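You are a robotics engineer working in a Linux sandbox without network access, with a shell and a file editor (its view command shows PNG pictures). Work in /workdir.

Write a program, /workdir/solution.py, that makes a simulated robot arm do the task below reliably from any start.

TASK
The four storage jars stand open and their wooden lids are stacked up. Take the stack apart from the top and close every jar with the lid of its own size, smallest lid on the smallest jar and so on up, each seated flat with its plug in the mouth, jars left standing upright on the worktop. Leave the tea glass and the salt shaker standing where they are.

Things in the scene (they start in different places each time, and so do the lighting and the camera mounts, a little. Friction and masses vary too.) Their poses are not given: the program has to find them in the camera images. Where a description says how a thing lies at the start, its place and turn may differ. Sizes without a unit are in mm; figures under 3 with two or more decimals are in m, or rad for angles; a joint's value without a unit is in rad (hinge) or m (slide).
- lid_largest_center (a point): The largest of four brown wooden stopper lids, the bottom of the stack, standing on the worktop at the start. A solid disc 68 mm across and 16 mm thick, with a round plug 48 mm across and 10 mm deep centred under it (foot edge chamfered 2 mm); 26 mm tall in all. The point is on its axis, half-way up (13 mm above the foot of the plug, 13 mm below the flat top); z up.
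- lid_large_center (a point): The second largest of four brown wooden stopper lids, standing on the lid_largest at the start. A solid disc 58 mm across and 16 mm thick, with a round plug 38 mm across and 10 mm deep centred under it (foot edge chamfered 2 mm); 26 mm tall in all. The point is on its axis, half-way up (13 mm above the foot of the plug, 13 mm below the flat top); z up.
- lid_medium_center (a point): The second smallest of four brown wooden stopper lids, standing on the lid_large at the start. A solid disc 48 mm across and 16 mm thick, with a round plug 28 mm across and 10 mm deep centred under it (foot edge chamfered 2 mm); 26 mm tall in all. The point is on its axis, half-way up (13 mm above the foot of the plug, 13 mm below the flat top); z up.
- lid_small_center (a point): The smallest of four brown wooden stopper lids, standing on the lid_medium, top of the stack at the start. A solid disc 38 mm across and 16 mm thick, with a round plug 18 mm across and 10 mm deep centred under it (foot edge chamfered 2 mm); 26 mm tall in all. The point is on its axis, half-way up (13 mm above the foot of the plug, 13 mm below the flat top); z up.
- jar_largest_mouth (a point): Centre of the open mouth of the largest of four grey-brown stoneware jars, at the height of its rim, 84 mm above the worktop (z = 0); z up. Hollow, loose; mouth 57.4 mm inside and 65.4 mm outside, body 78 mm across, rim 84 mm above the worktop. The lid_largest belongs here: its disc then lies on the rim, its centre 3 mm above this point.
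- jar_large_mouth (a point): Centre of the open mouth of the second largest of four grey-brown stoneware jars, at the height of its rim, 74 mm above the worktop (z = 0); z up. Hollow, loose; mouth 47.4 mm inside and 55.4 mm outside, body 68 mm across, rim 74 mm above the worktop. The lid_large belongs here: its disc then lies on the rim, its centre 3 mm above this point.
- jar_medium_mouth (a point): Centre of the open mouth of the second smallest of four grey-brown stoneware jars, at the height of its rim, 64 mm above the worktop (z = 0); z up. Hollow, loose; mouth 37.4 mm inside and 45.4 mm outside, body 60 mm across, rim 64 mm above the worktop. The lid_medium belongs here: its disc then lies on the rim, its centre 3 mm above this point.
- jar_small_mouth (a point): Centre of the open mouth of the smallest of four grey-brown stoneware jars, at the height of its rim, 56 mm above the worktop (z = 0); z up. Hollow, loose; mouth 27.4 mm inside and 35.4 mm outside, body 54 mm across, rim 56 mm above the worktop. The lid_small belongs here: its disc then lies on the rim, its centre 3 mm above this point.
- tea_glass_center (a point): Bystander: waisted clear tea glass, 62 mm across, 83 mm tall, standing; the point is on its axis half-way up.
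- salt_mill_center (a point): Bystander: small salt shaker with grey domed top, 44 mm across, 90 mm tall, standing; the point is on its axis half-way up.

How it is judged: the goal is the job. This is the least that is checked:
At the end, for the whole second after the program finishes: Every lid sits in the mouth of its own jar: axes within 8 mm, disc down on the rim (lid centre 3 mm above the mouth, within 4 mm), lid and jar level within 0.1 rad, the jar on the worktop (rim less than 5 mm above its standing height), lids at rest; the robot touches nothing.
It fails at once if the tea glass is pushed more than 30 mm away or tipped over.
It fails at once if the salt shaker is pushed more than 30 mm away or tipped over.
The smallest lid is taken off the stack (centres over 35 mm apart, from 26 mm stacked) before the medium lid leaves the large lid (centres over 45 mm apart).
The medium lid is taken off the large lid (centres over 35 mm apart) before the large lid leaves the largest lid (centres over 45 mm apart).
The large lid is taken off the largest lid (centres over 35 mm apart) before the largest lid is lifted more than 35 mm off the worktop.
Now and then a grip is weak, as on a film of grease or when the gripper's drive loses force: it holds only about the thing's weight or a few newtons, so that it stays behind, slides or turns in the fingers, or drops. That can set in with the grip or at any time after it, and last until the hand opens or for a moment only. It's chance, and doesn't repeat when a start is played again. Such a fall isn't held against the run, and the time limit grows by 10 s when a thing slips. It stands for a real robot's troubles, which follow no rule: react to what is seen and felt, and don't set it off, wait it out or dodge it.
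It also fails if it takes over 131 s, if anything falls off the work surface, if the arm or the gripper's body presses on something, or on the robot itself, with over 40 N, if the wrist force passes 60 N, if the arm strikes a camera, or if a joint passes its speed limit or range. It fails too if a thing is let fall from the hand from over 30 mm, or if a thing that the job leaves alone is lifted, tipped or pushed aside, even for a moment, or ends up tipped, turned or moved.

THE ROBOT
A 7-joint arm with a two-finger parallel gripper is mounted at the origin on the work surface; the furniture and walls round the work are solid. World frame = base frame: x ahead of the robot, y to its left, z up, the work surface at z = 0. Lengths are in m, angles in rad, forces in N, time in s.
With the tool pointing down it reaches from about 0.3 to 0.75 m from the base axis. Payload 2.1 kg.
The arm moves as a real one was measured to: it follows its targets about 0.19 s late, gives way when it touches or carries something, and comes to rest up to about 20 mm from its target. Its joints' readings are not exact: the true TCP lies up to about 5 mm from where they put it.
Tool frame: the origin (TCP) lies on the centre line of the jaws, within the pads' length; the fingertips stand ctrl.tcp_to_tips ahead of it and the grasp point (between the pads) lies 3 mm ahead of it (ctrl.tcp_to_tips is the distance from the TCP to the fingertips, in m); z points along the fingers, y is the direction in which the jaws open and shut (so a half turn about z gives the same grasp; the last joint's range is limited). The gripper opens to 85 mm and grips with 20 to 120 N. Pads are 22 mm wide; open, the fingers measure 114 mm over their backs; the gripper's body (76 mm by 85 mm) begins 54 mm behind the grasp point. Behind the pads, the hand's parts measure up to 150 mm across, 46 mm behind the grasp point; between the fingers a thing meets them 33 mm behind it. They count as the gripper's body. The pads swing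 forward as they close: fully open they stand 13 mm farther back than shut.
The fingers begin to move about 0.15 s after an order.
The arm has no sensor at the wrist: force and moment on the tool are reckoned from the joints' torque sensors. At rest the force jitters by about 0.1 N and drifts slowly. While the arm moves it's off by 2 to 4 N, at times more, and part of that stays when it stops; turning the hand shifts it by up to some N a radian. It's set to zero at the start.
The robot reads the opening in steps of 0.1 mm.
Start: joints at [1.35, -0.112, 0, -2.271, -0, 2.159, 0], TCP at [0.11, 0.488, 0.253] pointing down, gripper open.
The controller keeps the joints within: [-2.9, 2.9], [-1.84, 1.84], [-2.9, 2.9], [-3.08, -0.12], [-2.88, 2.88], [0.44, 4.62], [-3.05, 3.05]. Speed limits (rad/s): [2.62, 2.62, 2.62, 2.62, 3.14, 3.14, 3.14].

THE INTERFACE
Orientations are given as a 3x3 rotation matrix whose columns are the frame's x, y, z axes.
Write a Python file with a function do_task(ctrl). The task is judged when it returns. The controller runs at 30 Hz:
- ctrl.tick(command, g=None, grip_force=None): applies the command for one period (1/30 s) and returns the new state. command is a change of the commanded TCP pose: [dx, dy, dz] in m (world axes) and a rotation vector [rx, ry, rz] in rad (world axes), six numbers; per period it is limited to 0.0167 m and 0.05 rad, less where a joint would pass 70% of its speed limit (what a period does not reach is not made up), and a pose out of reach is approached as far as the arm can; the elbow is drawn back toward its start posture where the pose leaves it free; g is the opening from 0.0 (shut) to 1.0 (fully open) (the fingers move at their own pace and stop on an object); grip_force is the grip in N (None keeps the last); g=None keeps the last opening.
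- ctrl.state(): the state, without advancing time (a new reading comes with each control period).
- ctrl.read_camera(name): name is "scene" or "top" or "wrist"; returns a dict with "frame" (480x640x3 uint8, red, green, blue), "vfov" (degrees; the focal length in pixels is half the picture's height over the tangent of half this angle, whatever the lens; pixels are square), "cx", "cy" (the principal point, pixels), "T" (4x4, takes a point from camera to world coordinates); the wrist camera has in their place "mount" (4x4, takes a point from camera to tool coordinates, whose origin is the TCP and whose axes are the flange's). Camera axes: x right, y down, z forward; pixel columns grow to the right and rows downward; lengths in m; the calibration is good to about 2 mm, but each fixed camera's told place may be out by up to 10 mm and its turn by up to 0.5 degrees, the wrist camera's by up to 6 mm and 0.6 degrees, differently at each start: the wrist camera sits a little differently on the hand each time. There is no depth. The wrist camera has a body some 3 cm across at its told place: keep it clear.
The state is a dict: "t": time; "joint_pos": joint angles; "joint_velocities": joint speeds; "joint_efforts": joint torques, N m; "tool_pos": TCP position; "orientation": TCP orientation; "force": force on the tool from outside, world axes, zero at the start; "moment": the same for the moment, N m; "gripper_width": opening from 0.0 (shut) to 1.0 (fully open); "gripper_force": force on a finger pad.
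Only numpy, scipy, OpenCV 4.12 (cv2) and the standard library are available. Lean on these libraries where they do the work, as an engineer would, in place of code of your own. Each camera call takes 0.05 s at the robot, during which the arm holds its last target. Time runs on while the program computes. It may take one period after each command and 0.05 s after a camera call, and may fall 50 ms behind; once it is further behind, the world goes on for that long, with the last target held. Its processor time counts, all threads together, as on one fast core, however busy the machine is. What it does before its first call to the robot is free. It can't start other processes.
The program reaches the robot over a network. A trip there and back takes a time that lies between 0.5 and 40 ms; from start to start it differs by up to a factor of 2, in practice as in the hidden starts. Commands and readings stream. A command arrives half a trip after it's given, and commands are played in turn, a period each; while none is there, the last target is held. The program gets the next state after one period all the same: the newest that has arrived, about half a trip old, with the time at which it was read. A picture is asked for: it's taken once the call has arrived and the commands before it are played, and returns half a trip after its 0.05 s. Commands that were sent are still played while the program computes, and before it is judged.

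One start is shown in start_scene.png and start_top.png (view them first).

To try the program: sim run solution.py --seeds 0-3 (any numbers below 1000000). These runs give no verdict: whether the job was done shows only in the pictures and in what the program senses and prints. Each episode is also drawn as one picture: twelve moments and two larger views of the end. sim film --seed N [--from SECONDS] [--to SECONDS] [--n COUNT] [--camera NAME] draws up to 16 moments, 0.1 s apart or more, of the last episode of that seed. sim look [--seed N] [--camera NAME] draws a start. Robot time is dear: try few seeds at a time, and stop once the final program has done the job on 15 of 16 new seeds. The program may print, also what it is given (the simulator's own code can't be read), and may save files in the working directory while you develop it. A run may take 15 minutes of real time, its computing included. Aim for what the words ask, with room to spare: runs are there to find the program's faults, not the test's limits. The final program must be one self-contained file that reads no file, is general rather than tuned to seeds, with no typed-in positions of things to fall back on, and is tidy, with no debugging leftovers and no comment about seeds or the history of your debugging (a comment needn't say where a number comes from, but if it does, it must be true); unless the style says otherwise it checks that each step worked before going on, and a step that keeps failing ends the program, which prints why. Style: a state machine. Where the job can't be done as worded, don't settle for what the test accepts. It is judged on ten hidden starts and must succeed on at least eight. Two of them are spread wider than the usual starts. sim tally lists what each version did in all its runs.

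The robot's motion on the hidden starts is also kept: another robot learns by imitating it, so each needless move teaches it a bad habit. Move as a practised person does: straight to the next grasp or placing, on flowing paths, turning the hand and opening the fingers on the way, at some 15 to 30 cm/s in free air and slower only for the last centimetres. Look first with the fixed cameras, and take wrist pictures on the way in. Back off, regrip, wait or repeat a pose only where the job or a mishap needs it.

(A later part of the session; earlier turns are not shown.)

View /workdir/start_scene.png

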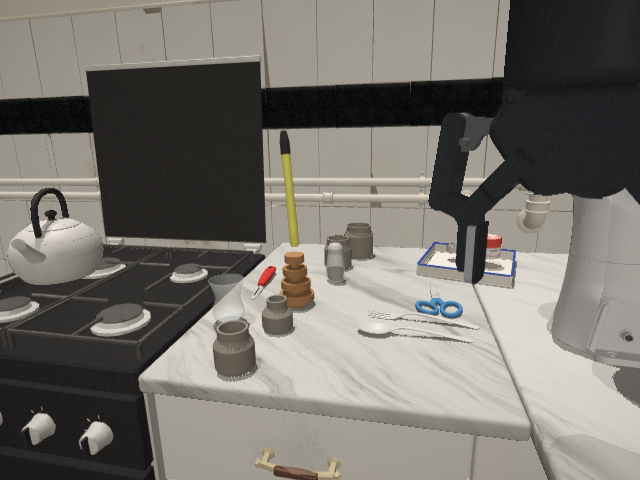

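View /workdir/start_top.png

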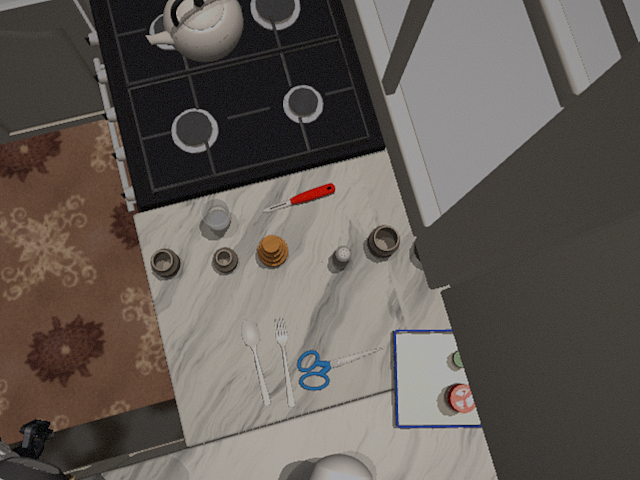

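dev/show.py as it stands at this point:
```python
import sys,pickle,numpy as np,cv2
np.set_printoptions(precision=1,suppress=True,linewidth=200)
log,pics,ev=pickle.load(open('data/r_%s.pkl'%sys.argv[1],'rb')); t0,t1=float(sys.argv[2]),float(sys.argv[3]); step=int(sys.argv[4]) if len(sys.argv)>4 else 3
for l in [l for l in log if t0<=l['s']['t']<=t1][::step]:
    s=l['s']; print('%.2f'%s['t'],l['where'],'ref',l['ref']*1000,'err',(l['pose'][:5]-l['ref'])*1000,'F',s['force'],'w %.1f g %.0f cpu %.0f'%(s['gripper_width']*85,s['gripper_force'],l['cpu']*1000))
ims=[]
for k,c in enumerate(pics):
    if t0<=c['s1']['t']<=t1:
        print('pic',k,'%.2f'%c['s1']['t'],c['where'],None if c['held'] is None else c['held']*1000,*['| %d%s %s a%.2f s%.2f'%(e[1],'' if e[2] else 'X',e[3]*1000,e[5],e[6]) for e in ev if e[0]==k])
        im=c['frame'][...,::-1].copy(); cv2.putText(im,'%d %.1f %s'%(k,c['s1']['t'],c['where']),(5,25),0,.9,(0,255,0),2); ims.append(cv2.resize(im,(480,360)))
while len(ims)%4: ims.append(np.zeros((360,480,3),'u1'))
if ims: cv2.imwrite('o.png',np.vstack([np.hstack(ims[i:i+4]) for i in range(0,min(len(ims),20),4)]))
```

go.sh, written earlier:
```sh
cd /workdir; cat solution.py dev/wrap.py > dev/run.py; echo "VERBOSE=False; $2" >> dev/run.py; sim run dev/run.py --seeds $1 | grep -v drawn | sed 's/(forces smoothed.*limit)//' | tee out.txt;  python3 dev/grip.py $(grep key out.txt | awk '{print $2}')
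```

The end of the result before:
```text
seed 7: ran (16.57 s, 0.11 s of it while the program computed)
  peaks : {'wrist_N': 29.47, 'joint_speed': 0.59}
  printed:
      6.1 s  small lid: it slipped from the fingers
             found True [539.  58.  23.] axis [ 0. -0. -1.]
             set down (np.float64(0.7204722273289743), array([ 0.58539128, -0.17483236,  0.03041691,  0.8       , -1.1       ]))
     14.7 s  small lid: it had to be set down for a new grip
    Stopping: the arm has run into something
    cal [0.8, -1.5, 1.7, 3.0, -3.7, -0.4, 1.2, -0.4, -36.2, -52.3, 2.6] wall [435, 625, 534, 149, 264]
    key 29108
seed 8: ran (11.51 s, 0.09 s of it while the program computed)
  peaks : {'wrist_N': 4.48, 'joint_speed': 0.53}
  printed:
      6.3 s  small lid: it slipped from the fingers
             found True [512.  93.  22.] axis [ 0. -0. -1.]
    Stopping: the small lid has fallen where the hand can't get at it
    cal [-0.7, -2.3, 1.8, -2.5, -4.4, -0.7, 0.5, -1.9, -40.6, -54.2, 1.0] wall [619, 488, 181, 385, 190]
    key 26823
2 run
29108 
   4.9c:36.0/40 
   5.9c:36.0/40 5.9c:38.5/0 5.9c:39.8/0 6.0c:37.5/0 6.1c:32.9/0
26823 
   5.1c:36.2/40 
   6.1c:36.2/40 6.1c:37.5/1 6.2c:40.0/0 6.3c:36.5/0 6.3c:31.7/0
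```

```bash
cd /workdir; python3 dev/show.py 29108 13.4 16 4| cut -c1-190;  python3 dev/show.py 26823 6 12 10| cut -c1-190; sim film --seed 7 --from 13 --to 15.6 --n 6 --camera scene
```

View /workdir/o.png

```text
13.41 set_down ref [ 577.8 -143.5  159.2  800.  -839.5] err [-16.6  39.9   5.8  10.3 353.2] F [ 1.7 -0.5 -0.5] w 36.7 g 16 cpu 5
13.54 set_down ref [ 581.6 -158.9  157.7  800.  -967.5] err [-15.6  36.2   5.7  13.3 334.3] F [ 1.7 -0.2 -2.2] w 36.7 g 16 cpu 3
13.68 set_down ref [  584.   -169.2   148.3   800.  -1053.3] err [-13.3  27.9  13.7   1.7 274. ] F [ 1.7 -1.2 -1.7] w 36.7 g 16 cpu 4
13.81 set_down ref [  585.   -173.2   122.9   800.  -1086.6] err [ -8.6  16.6  35.1  -8.3 178.1] F [ 2.1 -0.1 -1.1] w 36.7 g 16 cpu 4
13.94 set_down ref [  585.3  -174.4    96.2   800.  -1096.1] err [-3.2  7.5 50.5 -9.8 95.1] F [ 1.8 -1.2 -1. ] w 36.7 g 16 cpu 4
14.07 set_down ref [  585.4  -174.7    71.4   800.  -1098.9] err [  0.4   2.3  53.1 -11.2  47.4] F [ 2.  -1.1 -2.4] w 36.7 g 16 cpu 8
14.21 set_down ref [  585.4  -174.8    58.    800.  -1099.7] err [ 0.6 -1.2 41.   3.1 14.8] F [ 8.5  6.2 26. ] w 36.8 g 14 cpu 3
14.34 set_down ref [  585.4  -174.8    51.5   800.  -1099.9] err [ -3.3  -4.1  42.   18.1 -32.4] F [ 1.3 -1.4 15.5] w 36.8 g 12 cpu 3
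14.47 set_down ref [  585.4  -174.8    47.2   800.  -1100. ] err [  2.   -2.9  46.3   6.6 -31.6] F [ 0.1  0.3 19.6] w 36.8 g 14 cpu 3
14.61 set_down ref [  585.4  -174.8    51.2   800.  -1100. ] err [  5.5  -1.5  42.    3.1 -27.3] F [-0.1  0.3 21.3] w 36.8 g 14 cpu 1
14.74 recover ref [  585.4  -174.8    59.2   800.  -1100. ] err [  5.2  -1.1  33.1   5.8 -27.9] F [ 2.2  1.2 23.6] w 48.6 g 0 cpu 3
14.88 recover ref [  585.4  -174.8    82.6   800.  -1100. ] err [  4.2  -0.3   8.3  17.7 -27.5] F [ 1.7  0.8 27.2] w 50.0 g 0 cpu 2
15.01 recover ref [  585.4  -174.8   109.1   800.  -1100. ] err [  2.6   1.3 -20.9  28.  -23.5] F [ 0.   3.7 20.2] w 55.0 g 0 cpu 2
15.14 recover ref [  585.4  -174.8   124.3   800.  -1100. ] err [  3.7   2.8 -47.   15.8  -1.3] F [ 1.6  0.5 -2.7] w 55.0 g 0 cpu 3
6.01 carry ref [516.8  26.  146.2   0.   -0. ] err [ 16.6 -82.9  -0.1   7.1   7.6] F [-1.9  7.6  0.6] w 36.2 g 40 cpu 4
6.42 recover ref [509.8 108.4 164.5   0.   -0. ] err [  7.3 -58.1 -19.2  11.   -6.7] F [-1.6  6.4  0.1] w 11.8 g 0 cpu 4
6.76 recover ref [509.5 111.6 183.2   0.   -0. ] err [  1.7   2.6 -21.7   9.5  12.1] F [-1.9  9.  -1.5] w 44.9 g 0 cpu 2
7.17 reach ref [510.  108.7 184.2  68.2  25. ] err [  0.8   3.9   1.4 -75.3 -15.2] F [-2.3  7.3  0.1] w 55.0 g 0 cpu 3
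7.51 reach ref [511.9 103.9 184.2 438.3 160.4] err [   1.1    6.8    0.7 -336.7 -133.7] F [-1.   7.8 -0.3] w 55.0 g 0 cpu 2
7.84 reach ref [513.4 100.3 184.2 718.8 263.1] err [   1.1    2.3   -2.6 -259.1 -101.3] F [-3.7  5.4 -1.4] w 55.0 g 0 cpu 4
8.18 reach ref [514.6  97.2 184.2 957.3 350.4] err [  -1.7   -0.5    2.2 -210.1  -75.8] F [-2.1  3.2 -2.1] w 55.0 g 0 cpu 4
8.51 reach ref [ 515.9   93.8  184.2 1220.1  446.6] err [  -2.5    0.2    2.2 -221.4  -80.5] F [-1.1  2.1 -2.3] w 55.0 g 0 cpu 7
8.84 reach ref [ 517.8   89.1  181.8 1586.2  580.7] err [  -9.2    5.4    3.9 -316.6 -118.7] F [-1.3  1.9 -3.1] w 55.0 g 0 cpu 2
9.18 reach ref [ 519.9   84.   160.5 1983.7  726.2] err [  -7.9    2.3   24.9 -347.9 -128.6] F [ 1.7 -0.7 -2.8] w 55.0 g 0 cpu 4
9.59 reach ref [ 513.8   86.5  122.5 2218.2  812. ] err [  10.1   -1.8   31.8 -160.8  -53.6] F [ 5.4  0.5 -4.3] w 55.0 g 0 cpu 0
10.01 reach ref [ 512.2   85.3   63.7 2239.   819.6] err [-0.5  2.8 40.8  8.4 15. ] F [ 4.4  1.  -4.9] w 55.0 g 0 cpu 3
pic 7 6.19 carry [-1.4 -0.  32. ] | 7 [ 0.5 -4.1 -1.8] a0.50 s0.87 | 1 [ 0.9 -2.2  2.1] a0.42 s0.76 | 3 [-0.2 -1.3 -0.5] a0.75 s0.80
pic 8 7.01 recover None | 0 [ 3.4  3.5 -1.3] a0.54 s0.86 | 1 [ 0.8 -1.5 -0.8] a1.00 s0.85 | 3 [-0.  -0.9 -0.4] a0.88 s0.83
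pic 9 9.36 reach None | 0 [-8.3  4.7  1.7] a0.75 s0.53 | 1 [-2.2  1.9  1.7] a1.00 s0.86 | 3 [-0.4  1.5  2. ] a0.38 s0.93
pic 10 9.84 reach None | 1 [-0.4 -0.9  0.9] a1.00 s0.86 | 3 [-0.5  0.2  0.7] a0.46 s0.71
picture: /workdir/pics/part_1_7.png
```

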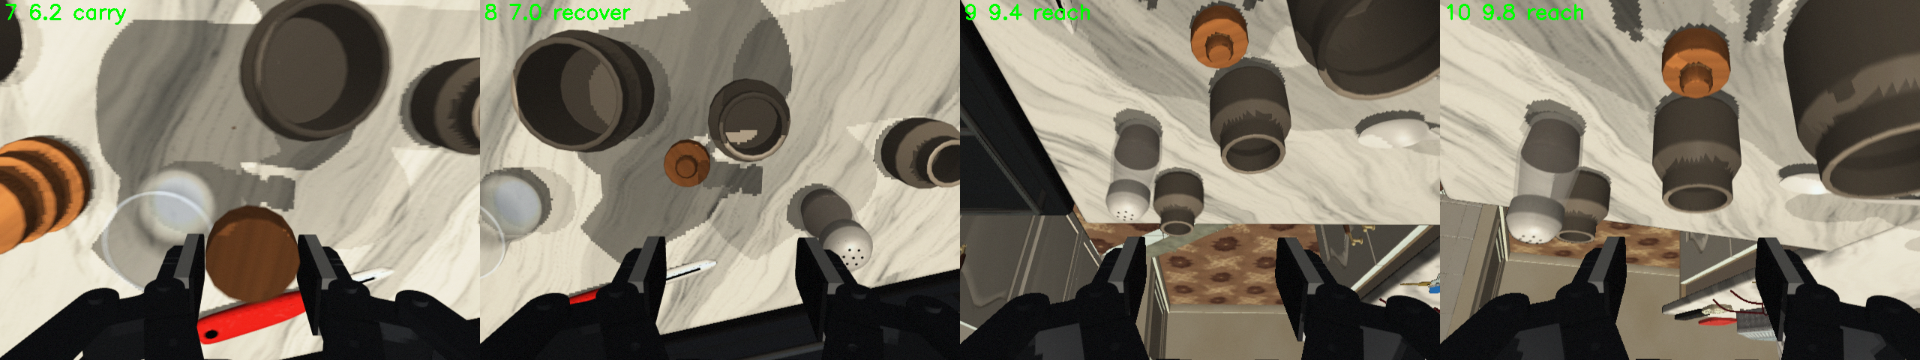

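```bash
cd /workdir && wc -l solution.py && sed -n 1,560p solution.py
```

```bash
cd /workdir && sed -n 561,1200p solution.py
```

```bash
cd /workdir && cat dev/go.sh dev/wrap.py dev/show.py; sim tally
```

View /workdir/pics/part_1_7.png

```text
1319 solution.py
"""Close four jars with the lids from a stack.

The fixed cameras give the layout, wrist pictures taken on the way refine it (Map), a clearance
check picks the hand's turn and lean at each stop (Room), and a state machine does the job (Job).
"""
from collections import Counter, deque

import cv2
import numpy as np
from scipy import fft
from scipy.spatial.transform import Rotation

cv2.setNumThreads(1)

# ------------------------------------------------------------------ sizes, smallest first, in m
NAMES = ("small", "medium", "large", "largest")
LID_R = (0.019, 0.024, 0.029, 0.034)
LID_H, PLUG_H = 0.026, 0.010
DISC_Z = (LID_H + PLUG_H) / 2                       # from a lid's foot to the middle of its disc
JAR_R = (0.027, 0.030, 0.034, 0.039)
JAR_H = (0.056, 0.064, 0.074, 0.084)
NECK_R = (0.0177, 0.0227, 0.0277, 0.0327)
GLASS, SHAKER = (0.031, 0.083), (0.022, 0.090)      # radius, height
MAX_OPENING = 0.085

# ------------------------------------------------------------------ the kitchen's fixed parts
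WALL_POINT, WALL_NORMAL = np.array([0.389, -0.385]), np.array([-0.258, 0.966])
ALONG_WALL = np.array([0.966, 0.258])
WORKTOP_LENGTH, WORKTOP_DEPTH = 0.41, 0.71          # from WALL_POINT to the stove and to the front edge
PIPES_OUT, PIPES_Z = 0.030, (0.13, 0.21)
BROOM = np.array([[0.712, -0.225, 0.0], [0.750, -0.272, 0.34]])
WORK_BOX = np.array([[0.28, -0.38], [0.76, 0.42]])
UP = np.array([0.0, 0.0, 1.0])

# ------------------------------------------------------------------ the arm
LINKS = [(0, 0.333, 0), (0, 0, -1), (0, 0.316, 1), (0.0825, 0, 1), (-0.0825, 0.384, -1), (0, 0, 1), (0.088, 0, 1)]
TOOL_LENGTH = 0.258                                 # LINKS are modified DH rows: a, d, alpha in quarter turns
POSTURE = np.array([1.35, -0.112, 0, -2.271, 0, 2.159, 0])
JOINT_LOW = np.array([-2.9, -1.84, -2.9, -3.08, -2.88, 0.44, -3.05])
JOINT_HIGH = np.array([2.9, 1.84, 2.9, -0.12, 2.88, 4.62, 3.05])
JOINT_SPEED = np.array([2.62] * 4 + [3.14] * 3)

# ------------------------------------------------------------------ motion
PERIOD = 1 / 30
SPEED, CLIMB, CREEP, ACCEL = 0.28, 0.20, 0.05, 0.8
TURN_ARM = 0.22          # a radian of turn counts as this much travel
CLEAR_Z = 0.115          # whatever is lowest, lid or fingertips, travels at this height
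GRIP_DEPTH = 0.004       # fingertips below the middle of the disc
GRIP_FORCE = 40.0
LEANS = (0.0, 0.15, 0.3, 0.45)      # near the wall the hand leans away from it
MAX_LEAN, TIP_LEAN = 0.82, -1.1     # for gripping a fallen lid, and for tipping one back onto its plug
PICK_SPARE, RELEASE_SPARE = 0.017, 0.012    # opening beyond the lid's diameter
LAST_LOOK = 0.012        # the last picture of a hop is taken this close to the goal
TRIES = 4


class GiveUp(Exception):
    """A step keeps failing."""


def tips_ahead(opening):
    """From the TCP to the fingertips; the pads swing back on 57 mm links as they open."""
    return 0.022 - 0.057 * (0.995 - np.cos(np.arcsin(opening / 0.114 - 0.096)))


def hand_frame(yaw, lean=0.0, roll=0.0):
    """The tool pointing down, turned by yaw and leaning about the jaw axis toward the camera's side."""
    angles = np.stack(np.broadcast_arrays(yaw, -lean, roll), -1)
    frames = Rotation.from_euler("ZYX", angles.reshape(-1, 3)).as_matrix() * (1, -1, -1)
    return frames.reshape(angles.shape[:-1] + (3, 3))


def turned(vector):
    return Rotation.from_rotvec(vector).as_matrix()


def from_wall(xy):
    return (xy - WALL_POINT) @ WALL_NORMAL


def on_worktop(xy, margin=0.015):
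    return (xy[0] > WORK_BOX[0, 0] and margin < from_wall(xy) < WORKTOP_DEPTH - margin
            and (xy - WALL_POINT) @ ALONG_WALL < WORKTOP_LENGTH - margin)


def distance(a, b):
    return float(np.hypot(a[0] - b[0], a[1] - b[1]))


# ================================================================== vision
def outline(*corners):
    """A round body as a pile of circles, rows of (radius, height), from its profile's corners."""
    rows = [np.linspace(a, b, int(abs(b[1] - a[1]) / 0.005) + 2) for a, b in zip(corners, corners[1:])]
    return np.unique(np.vstack(rows).round(6), axis=0)


JAR_SHAPE = [outline((r - 0.003, 0), (r, 0.005), (r, h - 0.026), (n, h - 0.013), (n, h))
             for r, n, h in zip(JAR_R, NECK_R, JAR_H)]
LID_SHAPE = [outline((r - 0.012, 0), (r - 0.010, 0.002), (r - 0.010, PLUG_H), (r, PLUG_H), (r, LID_H))
             for r in np.multiply(LID_R, 0.994)]      # the lids are faceted, so they look a little smaller
STACK_SHAPE = np.vstack([LID_SHAPE[i] + (0, (3 - i) * LID_H) for i in range(4)])

LID_POINTS = [np.array([(a * np.cos(t), a * np.sin(t), z - DISC_Z) for a, z in ((r - 0.011, 0), (r, PLUG_H), (r, LID_H))
                        for t in np.arange(32) * np.pi / 16]) for r in LID_R]


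def sample(image, uv):
    grid = np.asarray(uv, np.float32).reshape(-1, uv.shape[-2], 2)
    return cv2.remap(image, grid, None, cv2.INTER_LINEAR, borderMode=cv2.BORDER_REPLICATE).reshape(uv.shape[:-1])


def focal_length(shot):
    return shot["frame"].shape[0] / 2 / np.tan(np.radians(shot["vfov"]) / 2)


class View:
    """One picture with its pose, sorted into stoneware and wood by log(red / blue), which shadows leave alone."""

    def __init__(self, shot, rotation, origin, stone_tint=0.06, wood_tint=0.45):
        self.f, self.c = focal_length(shot), np.array([shot["cx"], shot["cy"]])
        self.R, self.o = rotation, origin
        red, self.grey, blue = cv2.split(cv2.GaussianBlur(shot["frame"].astype(np.float32), (5, 5), 0.9) + 2)
        tint = cv2.log(red / blue)
        t, g = tint[::8, ::8], self.grey[::8, ::8]
        plain = t[(g > 0.6 * np.percentile(g, 90)) & (t < 0.4)]
        white = np.float32(np.median(plain) if plain.size else 0)
        self.tint = tint - white
        self.excess = red - blue * np.exp(white)
        self.free = np.ones(tint.shape, np.uint8)
        k = np.ones((3, 3), np.uint8)
        redness = cv2.log(red / self.grey)
        coloured = self.tint > wood_tint
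        self.red = coloured & (redness > 0.72 * tint)
        self.wood = cv2.morphologyEx((coloured & ~self.red & (redness > 0.25 * tint)).astype(np.uint8), cv2.MORPH_OPEN, k)
        self.vivid = cv2.dilate((self.tint > 0.9 * wood_tint).astype(np.uint8), k, iterations=2)
        stone = (cv2.blur(self.tint, (3, 3)) > stone_tint) & (self.vivid == 0) & (self.grey > 14)
        self.stone = cv2.morphologyEx(stone.astype(np.uint8), cv2.MORPH_OPEN, k, iterations=2)

    def rays(self, uv, frame=np.eye(3)):
        """Sideways run of each pixel's ray per metre of descent, in the given axes."""
        d = np.concatenate([(uv - self.c) / self.f, np.ones(uv.shape[:-1] + (1,))], -1) @ (self.R.T @ frame)
        return d[..., :2] / np.maximum(-d[..., 2:], 1e-3)

    def at_height(self, uv, z):
        return self.o[:2] + self.rays(np.asarray(uv, float)) * (self.o[2] - z)

    def project(self, points):
        q = (points - self.o) @ self.R
        return q[..., :2] / np.maximum(q[..., 2:], 1e-3) * self.f + self.c

    def covers(self, point, margin=40):
        u, v = self.project(point)
        return -margin < u < 640 + margin and -margin < v < 480

    def borders(self, mask, min_area, max_step):
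        """For each patch of the mask, its border against plain background: rows of (u, v, outward normal)."""
        found = []
        steps = np.arange(-5, 5.1, 0.5)
        for contour in cv2.findContours(mask, cv2.RETR_LIST, cv2.CHAIN_APPROX_NONE)[0]:
            if cv2.contourArea(contour, True) > -min_area:
                continue
            c = contour[:, 0].astype(float)
            along = np.roll(c, -4, 0) - np.roll(c, 4, 0)
            keep = slice(None, None, int(np.clip(len(c) // 100, 1, max_step)))
            c, along = c[keep], along[keep]
            n = along[:, ::-1] * (-1, 1) / (np.linalg.norm(along, axis=1, keepdims=True) + 1e-9)
            across = sample(self.excess, c[:, None] + n[:, None] * steps[:, None])
            inner, outer = across[:, 3:7].mean(1), across[:, -3:].mean(1)
            filled = (across[:, 6:-2] - outer[:, None]) / np.maximum(inner - outer, 1)[:, None]
            edge = c + n * (0.5 * np.clip(filled, 0, 1).sum(1) - 1.9)[:, None]
            beyond = c + 4.5 * n
            good = ((beyond > 2) & (beyond < (637, 477))).all(1) & (inner - outer > 2.5)
            good &= (sample(self.tint, beyond) < 0.3) & (sample(self.free, beyond) > 0) & (sample(self.free, c) > 0)
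            if good.sum() >= 12:
                found.append(np.hstack([edge, n])[good])
        return found


class Fit:
    """A round body fitted to border pixels. `place` is the foot of its axis, `frame` its axes.

    Seen along its axis every circle of the body stays a circle, so a pixel's distance from the
    outline is its least distance from any of them.
    """

    def __init__(self, view, border, shape, place, height_slack=0.0, reach=8.0, sharp=1.5, rounds=6, frame=np.eye(3)):
        uv, normal = border[:, :2], border[:, 2:]
        t = view.rays(uv, frame)
        du, dv = view.rays(uv + (1, 0), frame) - t, view.rays(uv + (0, 1), frame) - t
        start = (np.asarray(place, float) - view.o) @ frame
        at, rows = start.copy(), np.arange(len(uv))
        prior = np.diag([1e3, 1e3, 1 / max(height_slack, 1e-6) ** 2])
        for width in np.geomspace(reach, sharp, rounds):
            drop = np.maximum(-at[2] - shape[:, 1], 0.01)
            centres, radii = at[:2] / drop[:, None], shape[:, 0] / drop
            gap = np.hypot(t[:, :1] - centres[:, 0], t[:, 1:] - centres[:, 1]) - radii
            k = gap.argmin(1)
            n = t - centres[k]
            n /= np.linalg.norm(n, axis=1, keepdims=True) + 1e-12
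            grad = np.stack([(n * du).sum(1), (n * dv).sum(1)], 1)
            per_pixel = np.linalg.norm(grad, axis=1) + 1e-12
            miss = gap[rows, k] / per_pixel
            facing = (grad * normal).sum(1) / per_pixel > 0.8
            J = np.column_stack([n, (n * centres[k]).sum(1) + radii[k]]) / (drop[k] * per_pixel)[:, None]
            w = facing / (1 + (miss / width) ** 2) ** 2
            A = J.T @ (J * w[:, None])
            at += np.linalg.solve(A + prior, J.T @ (w * miss) + prior @ (start - at))
        self.place, self.frame = view.o + frame @ at, frame
        self.miss, self.circle = miss, k
        self.on = facing & (np.abs(miss) < 1.5 * sharp)
        self.support = w.sum()
        self.share = self.support / len(uv)
        self.arc = len(np.unique(np.floor(np.arctan2(*normal[self.on].T) / (np.pi / 12)))) / 24
        information = A * min(1.0, 12 / max(self.support, 1)) / 0.8 ** 2 + np.eye(3) * 1e3
        self.spread = frame @ np.linalg.inv(information) @ frame.T


def first_guess(view, border, shape, z=0.0, frame=np.eye(3)):
    """The foot of the axis that most border pixels agree on, were they on the outline of this shape."""
    uv, normal = border[:, :2], border[:, 2:]
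    t = view.rays(uv, frame)
    n = (view.rays(uv + normal[:, ::-1] * (-1, 1), frame) - t)[:, ::-1] * (1, -1)
    n *= (np.sign((n * (view.rays(uv + normal, frame) - t)).sum(1)) / (np.linalg.norm(n, axis=1) + 1e-12))[:, None]
    drop = view.o[2] - z - shape[:, 1]
    k = ((n * t).sum(1)[:, None] * drop - shape[:, 0]).argmin(1)
    votes = view.o[:2] + t * drop[k, None] - n * shape[k, :1]
    some = votes[::max(1, len(votes) // 60)]
    near = np.linalg.norm(some[:, None] - votes, axis=2) < 0.010
    return np.append(votes[near[near.sum(1).argmax()]].mean(0), z)


def find_shape(view, border, shape, z=0.0, **options):
    return Fit(view, border, shape, first_guess(view, border, shape, z), **options)


def find_fallen_lid(view, border, lid, floors):
    """How a lid lies: (score, middle of its disc, axis, floor), from the ways it can rest on the given heights.

    Its outline is nearly convex, so a border pixel is compared with the lid's farthest point along its normal.
    """
    border = border[::len(border) // 80 + 1]
    uv, normal = border[:, :2], border[:, 2:]
    ways = [(0.0, 0.0), (np.pi, 0.0)] + [(tilt, k * np.pi / 4) for tilt in (0.28, 0.695, np.pi / 2) for k in range(8)]
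    tilt, heading, floor = np.array([(*way, z) for z in floors for way in ways]).T
    body = LID_POINTS[lid] @ turned(np.outer(tilt, (0, 1, 0))).transpose(0, 2, 1)
    height = floor - body[..., 2].min(1)
    middle = (uv - normal * view.f * LID_R[lid] / (view.o[2] - floors[0])).mean(0)
    centre = np.column_stack([view.at_height(middle, height[:, None]), height])
    prior = np.diag([1e3, 1e3, 1e6, 1.0])
    for width in np.geomspace(25, 2, 8):
        points = centre[:, None] + body @ turned(np.outer(heading, UP)).transpose(0, 2, 1)
        reach = normal @ view.project(points).transpose(0, 2, 1)
        miss = (uv * normal).sum(1) - reach.max(2)
        farthest = np.take_along_axis(points, reach.argmax(2)[..., None], 1)
        q = (farthest - view.o) @ view.R
        slope = np.concatenate([np.broadcast_to(normal, q[..., :2].shape), -(normal * q[..., :2]).sum(2, keepdims=True) / q[..., 2:]], 2)
        slope = slope @ view.R.T * view.f / q[..., 2:]
        J = np.concatenate([slope, np.cross(farthest - centre[:, None], slope)[..., 2:]], 2)
        w = 1 / (1 + (miss / width) ** 2) ** 2
        weighted = (J * w[..., None]).transpose(0, 2, 1)
        pull = weighted @ miss[..., None] + prior[:, 2:3] * (height - centre[:, 2])[:, None, None]
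        step = np.linalg.solve(weighted @ J + prior, pull)[..., 0]
        centre, heading = centre + step[:, :3], heading + np.clip(step[:, 3], -0.4, 0.4)
    inside = view.project(centre[:, None] + 0.8 * (points - centre[:, None]))
    bare = sample(((view.vivid | view.stone) == 0) & view.free, inside).mean(1)
    level = np.abs(np.sin(tilt)) < 0.01
    score = w.mean(1) - bare - 20 * np.abs(centre[:, 2] - height) + 0.08 * level + 0.02 * (tilt < 1)
    k = score.argmax()
    axis = np.array([np.sin(tilt[k]) * np.cos(heading[k]), np.sin(tilt[k]) * np.sin(heading[k]), np.cos(tilt[k])])
    return score[k], centre[k], axis, floor[k]


class Plan:
    """A view redrawn from straight above, true to scale at one height."""

    STEP = 0.0016

    def __init__(self, view, z, box):
        self.origin = box[0]
        x, y = box[0] - view.o[:2]
        grid = np.array([[self.STEP, 0, x], [0, self.STEP, y], [0, 0, z - view.o[2]]])
        lens = np.array([[view.f, 0, view.c[0]], [0, view.f, view.c[1]], [0, 0, 1]])
        warp, size = lens @ view.R.T @ grid, tuple(int(n) for n in (box[1] - box[0]) / self.STEP)
        k = np.ones((5, 5), np.uint8)
        plain = view.free & (cv2.dilate(view.stone | view.vivid, k) == 0) & (view.grey > 28)
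        grey, plain = (cv2.warpPerspective(image, warp, size, flags=cv2.INTER_LINEAR | cv2.WARP_INVERSE_MAP)
                       for image in (view.grey, plain))
        self.shade, self.plain = cv2.log(grey + 5), cv2.erode(plain, k)

    def ring(self, field, radius, harmonic, not_near=None):
        """The best centre for a ring square to a field of directions (complex numbers), and its score up to 1."""
        r = radius / self.STEP
        pad = int(r) + 3
        y, x = np.mgrid[-pad:pad + 1, -pad:pad + 1]
        band = np.exp(-0.5 * ((np.hypot(x, y) - r) / 0.8) ** 2)
        kernel = (band / band.sum() * np.exp(-1j * harmonic * np.arctan2(-y, -x))).astype(np.complex64)
        size = [fft.next_fast_len(n + 2 * pad) for n in field.shape]
        score = fft.ifft2(fft.fft2((field * self.plain).astype(np.complex64), size) * fft.fft2(kernel, size))
        score = score.real[pad:pad + field.shape[0], pad:pad + field.shape[1]].copy()
        if not_near is not None:
            cv2.circle(score, tuple(int(n) for n in (not_near - self.origin) / self.STEP), int(0.05 / self.STEP), 0, -1)
        _, best, _, at = cv2.minMaxLoc(score)
        return self.origin + np.array(at) * self.STEP, best


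def find_glass(view, box, min_score, shaker):
    """The glass, by the thin bright ring of its rim."""
    plan = Plan(view, GLASS[1], box)
    xx, yy, xy = (cv2.Sobel(plan.shade, -1, a, b) for a, b in ((2, 0), (0, 2), (1, 1)))
    ridge = yy - xx - 2j * xy
    place, score = plan.ring(ridge * (xx + yy < 0) / (np.abs(ridge) + 0.03), 0.0302, 2, shaker)
    return place if score > min_score and on_worktop(place) else None


def find_shaker_dome(view):
    """The shaker from afar: a small disc brighter than what lies round it."""
    plan = Plan(view, 0.078, WORK_BOX)
    slope = cv2.Sobel(plan.shade, -1, 1, 0) + 1j * cv2.Sobel(plan.shade, -1, 0, 1)
    place, score = plan.ring(-slope / (np.abs(slope) + 0.15), 0.0145, 1)
    return place if score > 0.61 and on_worktop(place) else None


def find_shaker_holes(view):
    """The shaker from close by: a black hole with six more round it."""
    pits = cv2.morphologyEx(cv2.log(view.grey + 5), cv2.MORPH_BLACKHAT, np.ones((11, 11), np.uint8))
    mask = (pits > 0.3) & (view.grey * cv2.exp(pits) > 35) & (view.free > 0) & ((view.stone | view.vivid) == 0)
    _, _, stats, centres = cv2.connectedComponentsWithStats(mask.astype(np.uint8))
    dots = view.at_height(centres[(stats[:, 2:4].max(1) < 16) & (stats[:, 4] >= 4)], 0.088)
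    if not 5 <= len(dots) < 500:
        return None
    apart = np.linalg.norm(dots[:, None] - dots, axis=2)
    in_ring = (apart > 0.005) & (apart < 0.0075)
    score = in_ring.sum(1) - ((apart > 0) & (apart < 0.015) & ~in_ring).sum(1)
    return dots[score.argmax()] if score.max() >= 5 else None


def camera_from_fingertips(shot):
    """The wrist camera's place on the hand, from where the fully open fingertips show in its picture."""
    rgb = cv2.GaussianBlur(shot["frame"].astype(np.float32), (5, 5), 0.9)
    light = rgb[..., 0] + 2 * np.maximum(rgb[..., 0] - rgb[..., 2], 0)
    finger = light < 0.38 * np.median(light[300:420, 260:440])
    top = 285 + (finger[285:400, 150:260].sum(1) >= 8).argmax()
    band = np.log(light[top + 22:top + 34].mean(0) + 5)
    rise = band[2:] - band[:-2]
    left, right = 171 + rise[170:240].argmax(), 451 + rise[450:520].argmin()
    uv = np.array([[left - 12, top - 0.5], [left, top + 28], [right, top + 28]])
    rays = np.column_stack([(uv - (shot["cx"], shot["cy"])) / focal_length(shot), np.ones(3)]) @ shot["mount"][:3, :3].T
    run = rays[:, :2] / rays[:, 2:]
    depth = MAX_OPENING / (run[1, 1] - run[2, 1])
    corner = np.array([-0.0075, 0.0, tips_ahead(MAX_OPENING)])
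    return corner - depth * np.array([run[0, 0], run[1:, 1].mean(), 1.0]), corner


# ================================================================== the map
class Map:
    """Where the things are. A Kalman filter holds jars and lids together with the errors of camera and arm."""

    SHIFT, TWIST, TILT, SPIN, DELAY, TABLE = slice(0, 3), slice(3, 6), slice(6, 8), 8, 9, 10
    JAR, LID = 0, 4      # first landmark of each kind

    def __init__(self, mount):
        self.mount = mount
        self.x = np.zeros(27)
        self.x[self.SPIN], self.x[self.DELAY] = -0.035, -0.055
        self.P = np.diag(np.square([0.0035] * 3 + [0.006] * 5 + [0.025, 0.008, 0.004] + [1.0] * 16))
        self.known, self.seen = [False] * 8, [0] * 8
        self.rest = [(3 - i) * LID_H for i in range(4)]      # height of each lid's foot
        self.stacked, self.closed = [0, 1, 2, 3], []
        self.hints, self.low, self.glass, self.shaker = [], [], None, None
        self.fallen, self.axis, self.trail = None, UP, []    # a lid that got away, its axis, where it may be
        self.last_pose = None

    @staticmethod
    def slot(mark):
        return slice(11 + 2 * mark, 13 + 2 * mark)

    def place(self, mark):
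        """The foot of a jar's or a lid's axis."""
        return np.append(self.x[self.slot(mark)], self.x[self.TABLE] + (self.rest[mark - self.LID] if mark >= self.LID else 0))

    def doubt(self, mark):
        return float(np.sqrt(np.trace(self.P[self.slot(mark), self.slot(mark)]) / 2))

    def located(self, mark):
        """Whether the wrist camera has pinned it down; a lid on the stack goes by the stack's base."""
        return self.known[mark] and (self.seen[mark] > 0 or (mark - self.LID in self.stacked and self.seen[self.LID + 3] > 0))

    def loosen(self, mark, sigma):
        self.P[self.slot(mark), self.slot(mark)] += np.eye(2) * sigma ** 2

    def put(self, mark, xy, sigma):
        s = self.slot(mark)
        self.x[s], self.P[s, :], self.P[:, s] = xy[:2], 0, 0
        self.loosen(mark, sigma)
        self.known[mark], self.seen[mark] = True, 0

    def put_stack(self, xy, sigma):
        self.put(self.LID + 3, xy, sigma)
        base = self.slot(self.LID + 3)
        for mark in range(self.LID, self.LID + 3):
            self.put(mark, xy, 0)
            self.P[self.slot(mark), :] = self.P[base, :]
            self.P[:, self.slot(mark)] = self.P[:, base]
            self.loosen(mark, 0.002)

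    def correct(self, H, surprise, noise, gate=25.0):
        S = H @ self.P @ H.T + noise
        if surprise @ np.linalg.solve(S, surprise) > gate:
            return False
        gain = np.linalg.solve(S, H @ self.P).T
        self.x += gain @ surprise
        self.P -= gain @ S @ gain.T
        return True

    def calibrate(self, shot):
        origin, corner = camera_from_fingertips(shot)
        H = np.zeros((3, len(self.x)))
        H[:, self.SHIFT], H[:, self.TWIST] = np.eye(3), np.cross(np.eye(3), corner - origin).T
        self.correct(H, origin - self.mount[:3, 3], np.diag(np.square([0.0015, 0.0005, 0.0012])))

    @staticmethod
    def tilt_axes(tcp):
        out = np.append(tcp[:2], 0) / np.hypot(*tcp[:2])
        return np.array([out, np.cross((0, 0, 1), out)])

    def hand(self, state):
        """The hand's orientation, its readings corrected."""
        tilt = self.x[self.TILT] @ self.tilt_axes(state["tool_pos"])
        return turned(tilt) @ state["orientation"] @ turned((0, 0, self.x[self.SPIN]))

    # -------------------------------------------------------------- fixed cameras
    def survey(self, top_shot, scene_shot):
        top = View(top_shot, top_shot["T"][:3, :3], top_shot["T"][:3, 3])
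        options = dict(reach=3.0, sharp=1.0)
        best = [0.0] * 4
        for border in self.patches(top, top.stone, 60):
            fits = [find_shape(top, border, shape, **options) for shape in JAR_SHAPE]
            second, i = np.argsort([f.support for f in fits])[-2:]
            if not on_worktop(fits[i].place[:2]) or fits[i].arc < 0.3:
                continue
            if fits[i].arc > 0.7 and fits[i].support > max(1.35 * fits[second].support, best[i]):
                best[i] = fits[i].support
                self.put(self.JAR + i, fits[i].place, 0.012)
            self.hints.append((fits[i].place[:2], i))
        self.spot_stack(top, 0.012, options)
        self.shaker = find_shaker_dome(top)
        self.glass = find_glass(top, WORK_BOX, 0.40, self.shaker)
        red = top.at_height(np.argwhere(top.red[::5, ::5])[:, ::-1] * 5, 0.01)
        self.low = [xy for xy in red if on_worktop(xy) and xy[0] > 0.36]
        if not all(self.known):
            self.survey_from_the_side(scene_shot, options)
        self.drop_hints()

    def survey_from_the_side(self, shot, options):
        """What the cabinets hide from the top camera; this view tells distances only roughly."""
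        side = View(shot, shot["T"][:3, :3], shot["T"][:3, 3], stone_tint=0.045, wood_tint=0.32)
        if not self.known[self.LID]:
            self.spot_stack(side, 0.03, options)
        if all(self.known[:4]):
            return
        missing = [i for i in range(4) if not self.known[i]]
        for border in self.patches(side, side.stone, 100):
            for _ in range(2):
                fit, i = max(((find_shape(side, border, JAR_SHAPE[i], **options), i) for i in missing), key=lambda p: p[0].support)
                xy = fit.place[:2]
                if fit.arc > 0.4 and on_worktop(xy, -0.02) and from_wall(xy) < 0.25 and all(distance(xy, h) > 0.06 for h, _ in self.hints):
                    self.hints.append((xy, i))
                border = border[~fit.on]
                if len(border) < 20:
                    break

    @staticmethod
    def patches(view, mask, min_area):
        """Borders in a fixed camera's picture, cut down to what can stand on the worktop."""
        for border in view.borders(mask, min_area, 2):
            xy = view.at_height(border[:, :2], 0.03)
            depth, along = from_wall(xy), (xy - WALL_POINT) @ ALONG_WALL
            keep = (depth > -0.3) & (depth < WORKTOP_DEPTH + 0.01) & (along < WORKTOP_LENGTH + 0.1) & (xy[:, 0] > WORK_BOX[0, 0])
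            if keep.sum() >= 12:
                yield border[keep]

    def spot_stack(self, view, sigma, options):
        fits = [find_shape(view, border, STACK_SHAPE, **options) for border in self.patches(view, view.wood, 60)]
        fits = [f for f in fits if f.arc >= 0.37 and f.share > 0.25 and on_worktop(f.place[:2], 0.0)]
        if fits:
            self.put_stack(max(fits, key=lambda f: f.support * f.arc).place, sigma)

    def drop_hints(self):
        """Hints are jar-like patches whose size isn't sure; they go once a known jar explains them."""
        jars = [self.place(i) for i in range(4) if self.known[i]]
        self.hints = [h for h in self.hints if len(jars) < 4 and all(distance(h[0], jar) > 0.055 for jar in jars)]

    # -------------------------------------------------------------- wrist camera
    def wrist_view(self, shot, before, after):
        """The view, with the hand's pose at the moment of the picture and the fingers masked out."""
        span = max(after["t"] - before["t"], 1e-3)
        start = self.hand(before)
        velocity = (after["tool_pos"] - before["tool_pos"]) / span
        spin = Rotation.from_matrix(self.hand(after) @ start.T).as_rotvec() / span
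        moment = span + self.x[self.DELAY]
        tcp, hand = before["tool_pos"] + velocity * moment, turned(spin * moment) @ start
        view = View(shot, hand @ turned(self.x[self.TWIST]) @ self.mount[:3, :3],
                    tcp + hand @ (self.mount[:3, 3] + self.x[self.SHIFT]))
        view.tcp, view.hand, view.velocity, view.spin = tcp, hand, velocity, spin
        opening = MAX_OPENING * min(before["gripper_width"], after["gripper_width"])
        half, z = opening / 2 - 0.002, tips_ahead(opening)
        gap = [(-0.014, half), (0.012, half), (0.028, half - 0.006), (0.028, 0.006 - half), (0.012, -half), (-0.014, -half)]
        gap = view.project(tcp + np.array([(x, y, z) for x, y in gap]) @ hand.T).astype(np.int32)
        view.free[max(gap[:, 1].min() + 4, 0):] = 0
        cv2.fillPoly(view.free, [gap], 1)
        if self.last_pose is not None:
            self.drift(np.linalg.norm(tcp - self.last_pose[0]) + 0.6 * np.linalg.norm(hand[:, 2] - self.last_pose[1]))
        self.last_pose = tcp, hand[:, 2]
        return view

    def drift(self, moved):
        """The arm's own error changes as it moves, which shifts all things alike."""
        self.P[11:, 11:] += (np.kron(np.ones((8, 8)), np.eye(2)) + 0.1 * np.eye(16)) * 1.5e-5 * moved
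        self.P[self.TABLE, self.TABLE] += 1e-5 * moved

    def take(self, view, mark, fit):
        """Weigh in one wrist sighting; the view's pose was worked out from `view.prior`."""
        point = fit.place
        lever = point - view.tcp
        speed = view.velocity + np.cross(view.spin, lever)
        J = np.zeros((3, len(self.x)))
        J[:, self.SHIFT] = view.hand
        J[:, self.TWIST] = np.cross(view.hand.T, point - view.o).T
        J[:, self.TILT] = np.cross(self.tilt_axes(view.tcp), lever).T
        J[:, self.SPIN], J[:, self.DELAY] = np.cross(view.hand[:, 2], lever), speed
        H = -J
        H[:2, self.slot(mark)], H[2, self.TABLE] = np.eye(2), 1
        ray = (point - view.o) / np.linalg.norm(point - view.o)
        noise = (fit.spread + np.outer(speed, speed) * 0.005 ** 2 + np.outer(ray, ray) * 0.002 ** 2
                 + np.eye(3) * (0.0004 + 0.005 * np.hypot(*lever[:2])) ** 2)
        taken = self.correct(H, point + J @ (self.x - view.prior) - self.place(mark), noise)
        self.seen[mark] += taken
        return taken

    def see(self, view, wood):
        view.prior = self.x.copy()
        if self.stacked:
            self.see_stack(view, wood)
        if self.fallen is not None:
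            self.see_fallen(view, wood)
        for border in view.borders(view.stone, 900, 5):
            self.see_jar(view, border)
        self.drop_hints()

    def see_jar(self, view, border):
        rough = first_guess(view, border, JAR_SHAPE[1], self.x[self.TABLE])
        if not on_worktop(rough[:2], 0.0) or any(distance(rough, self.place(i)) < 0.05 for i in self.closed):
            return
        options = dict(z=self.x[self.TABLE], height_slack=0.008)

        def sound(fit):
            return fit.arc >= 0.3 and fit.share > 0.35 and abs(fit.place[2] - self.x[self.TABLE]) < 0.011

        for i in range(4):
            if self.known[i] and distance(rough, self.place(i)) < 0.04:
```

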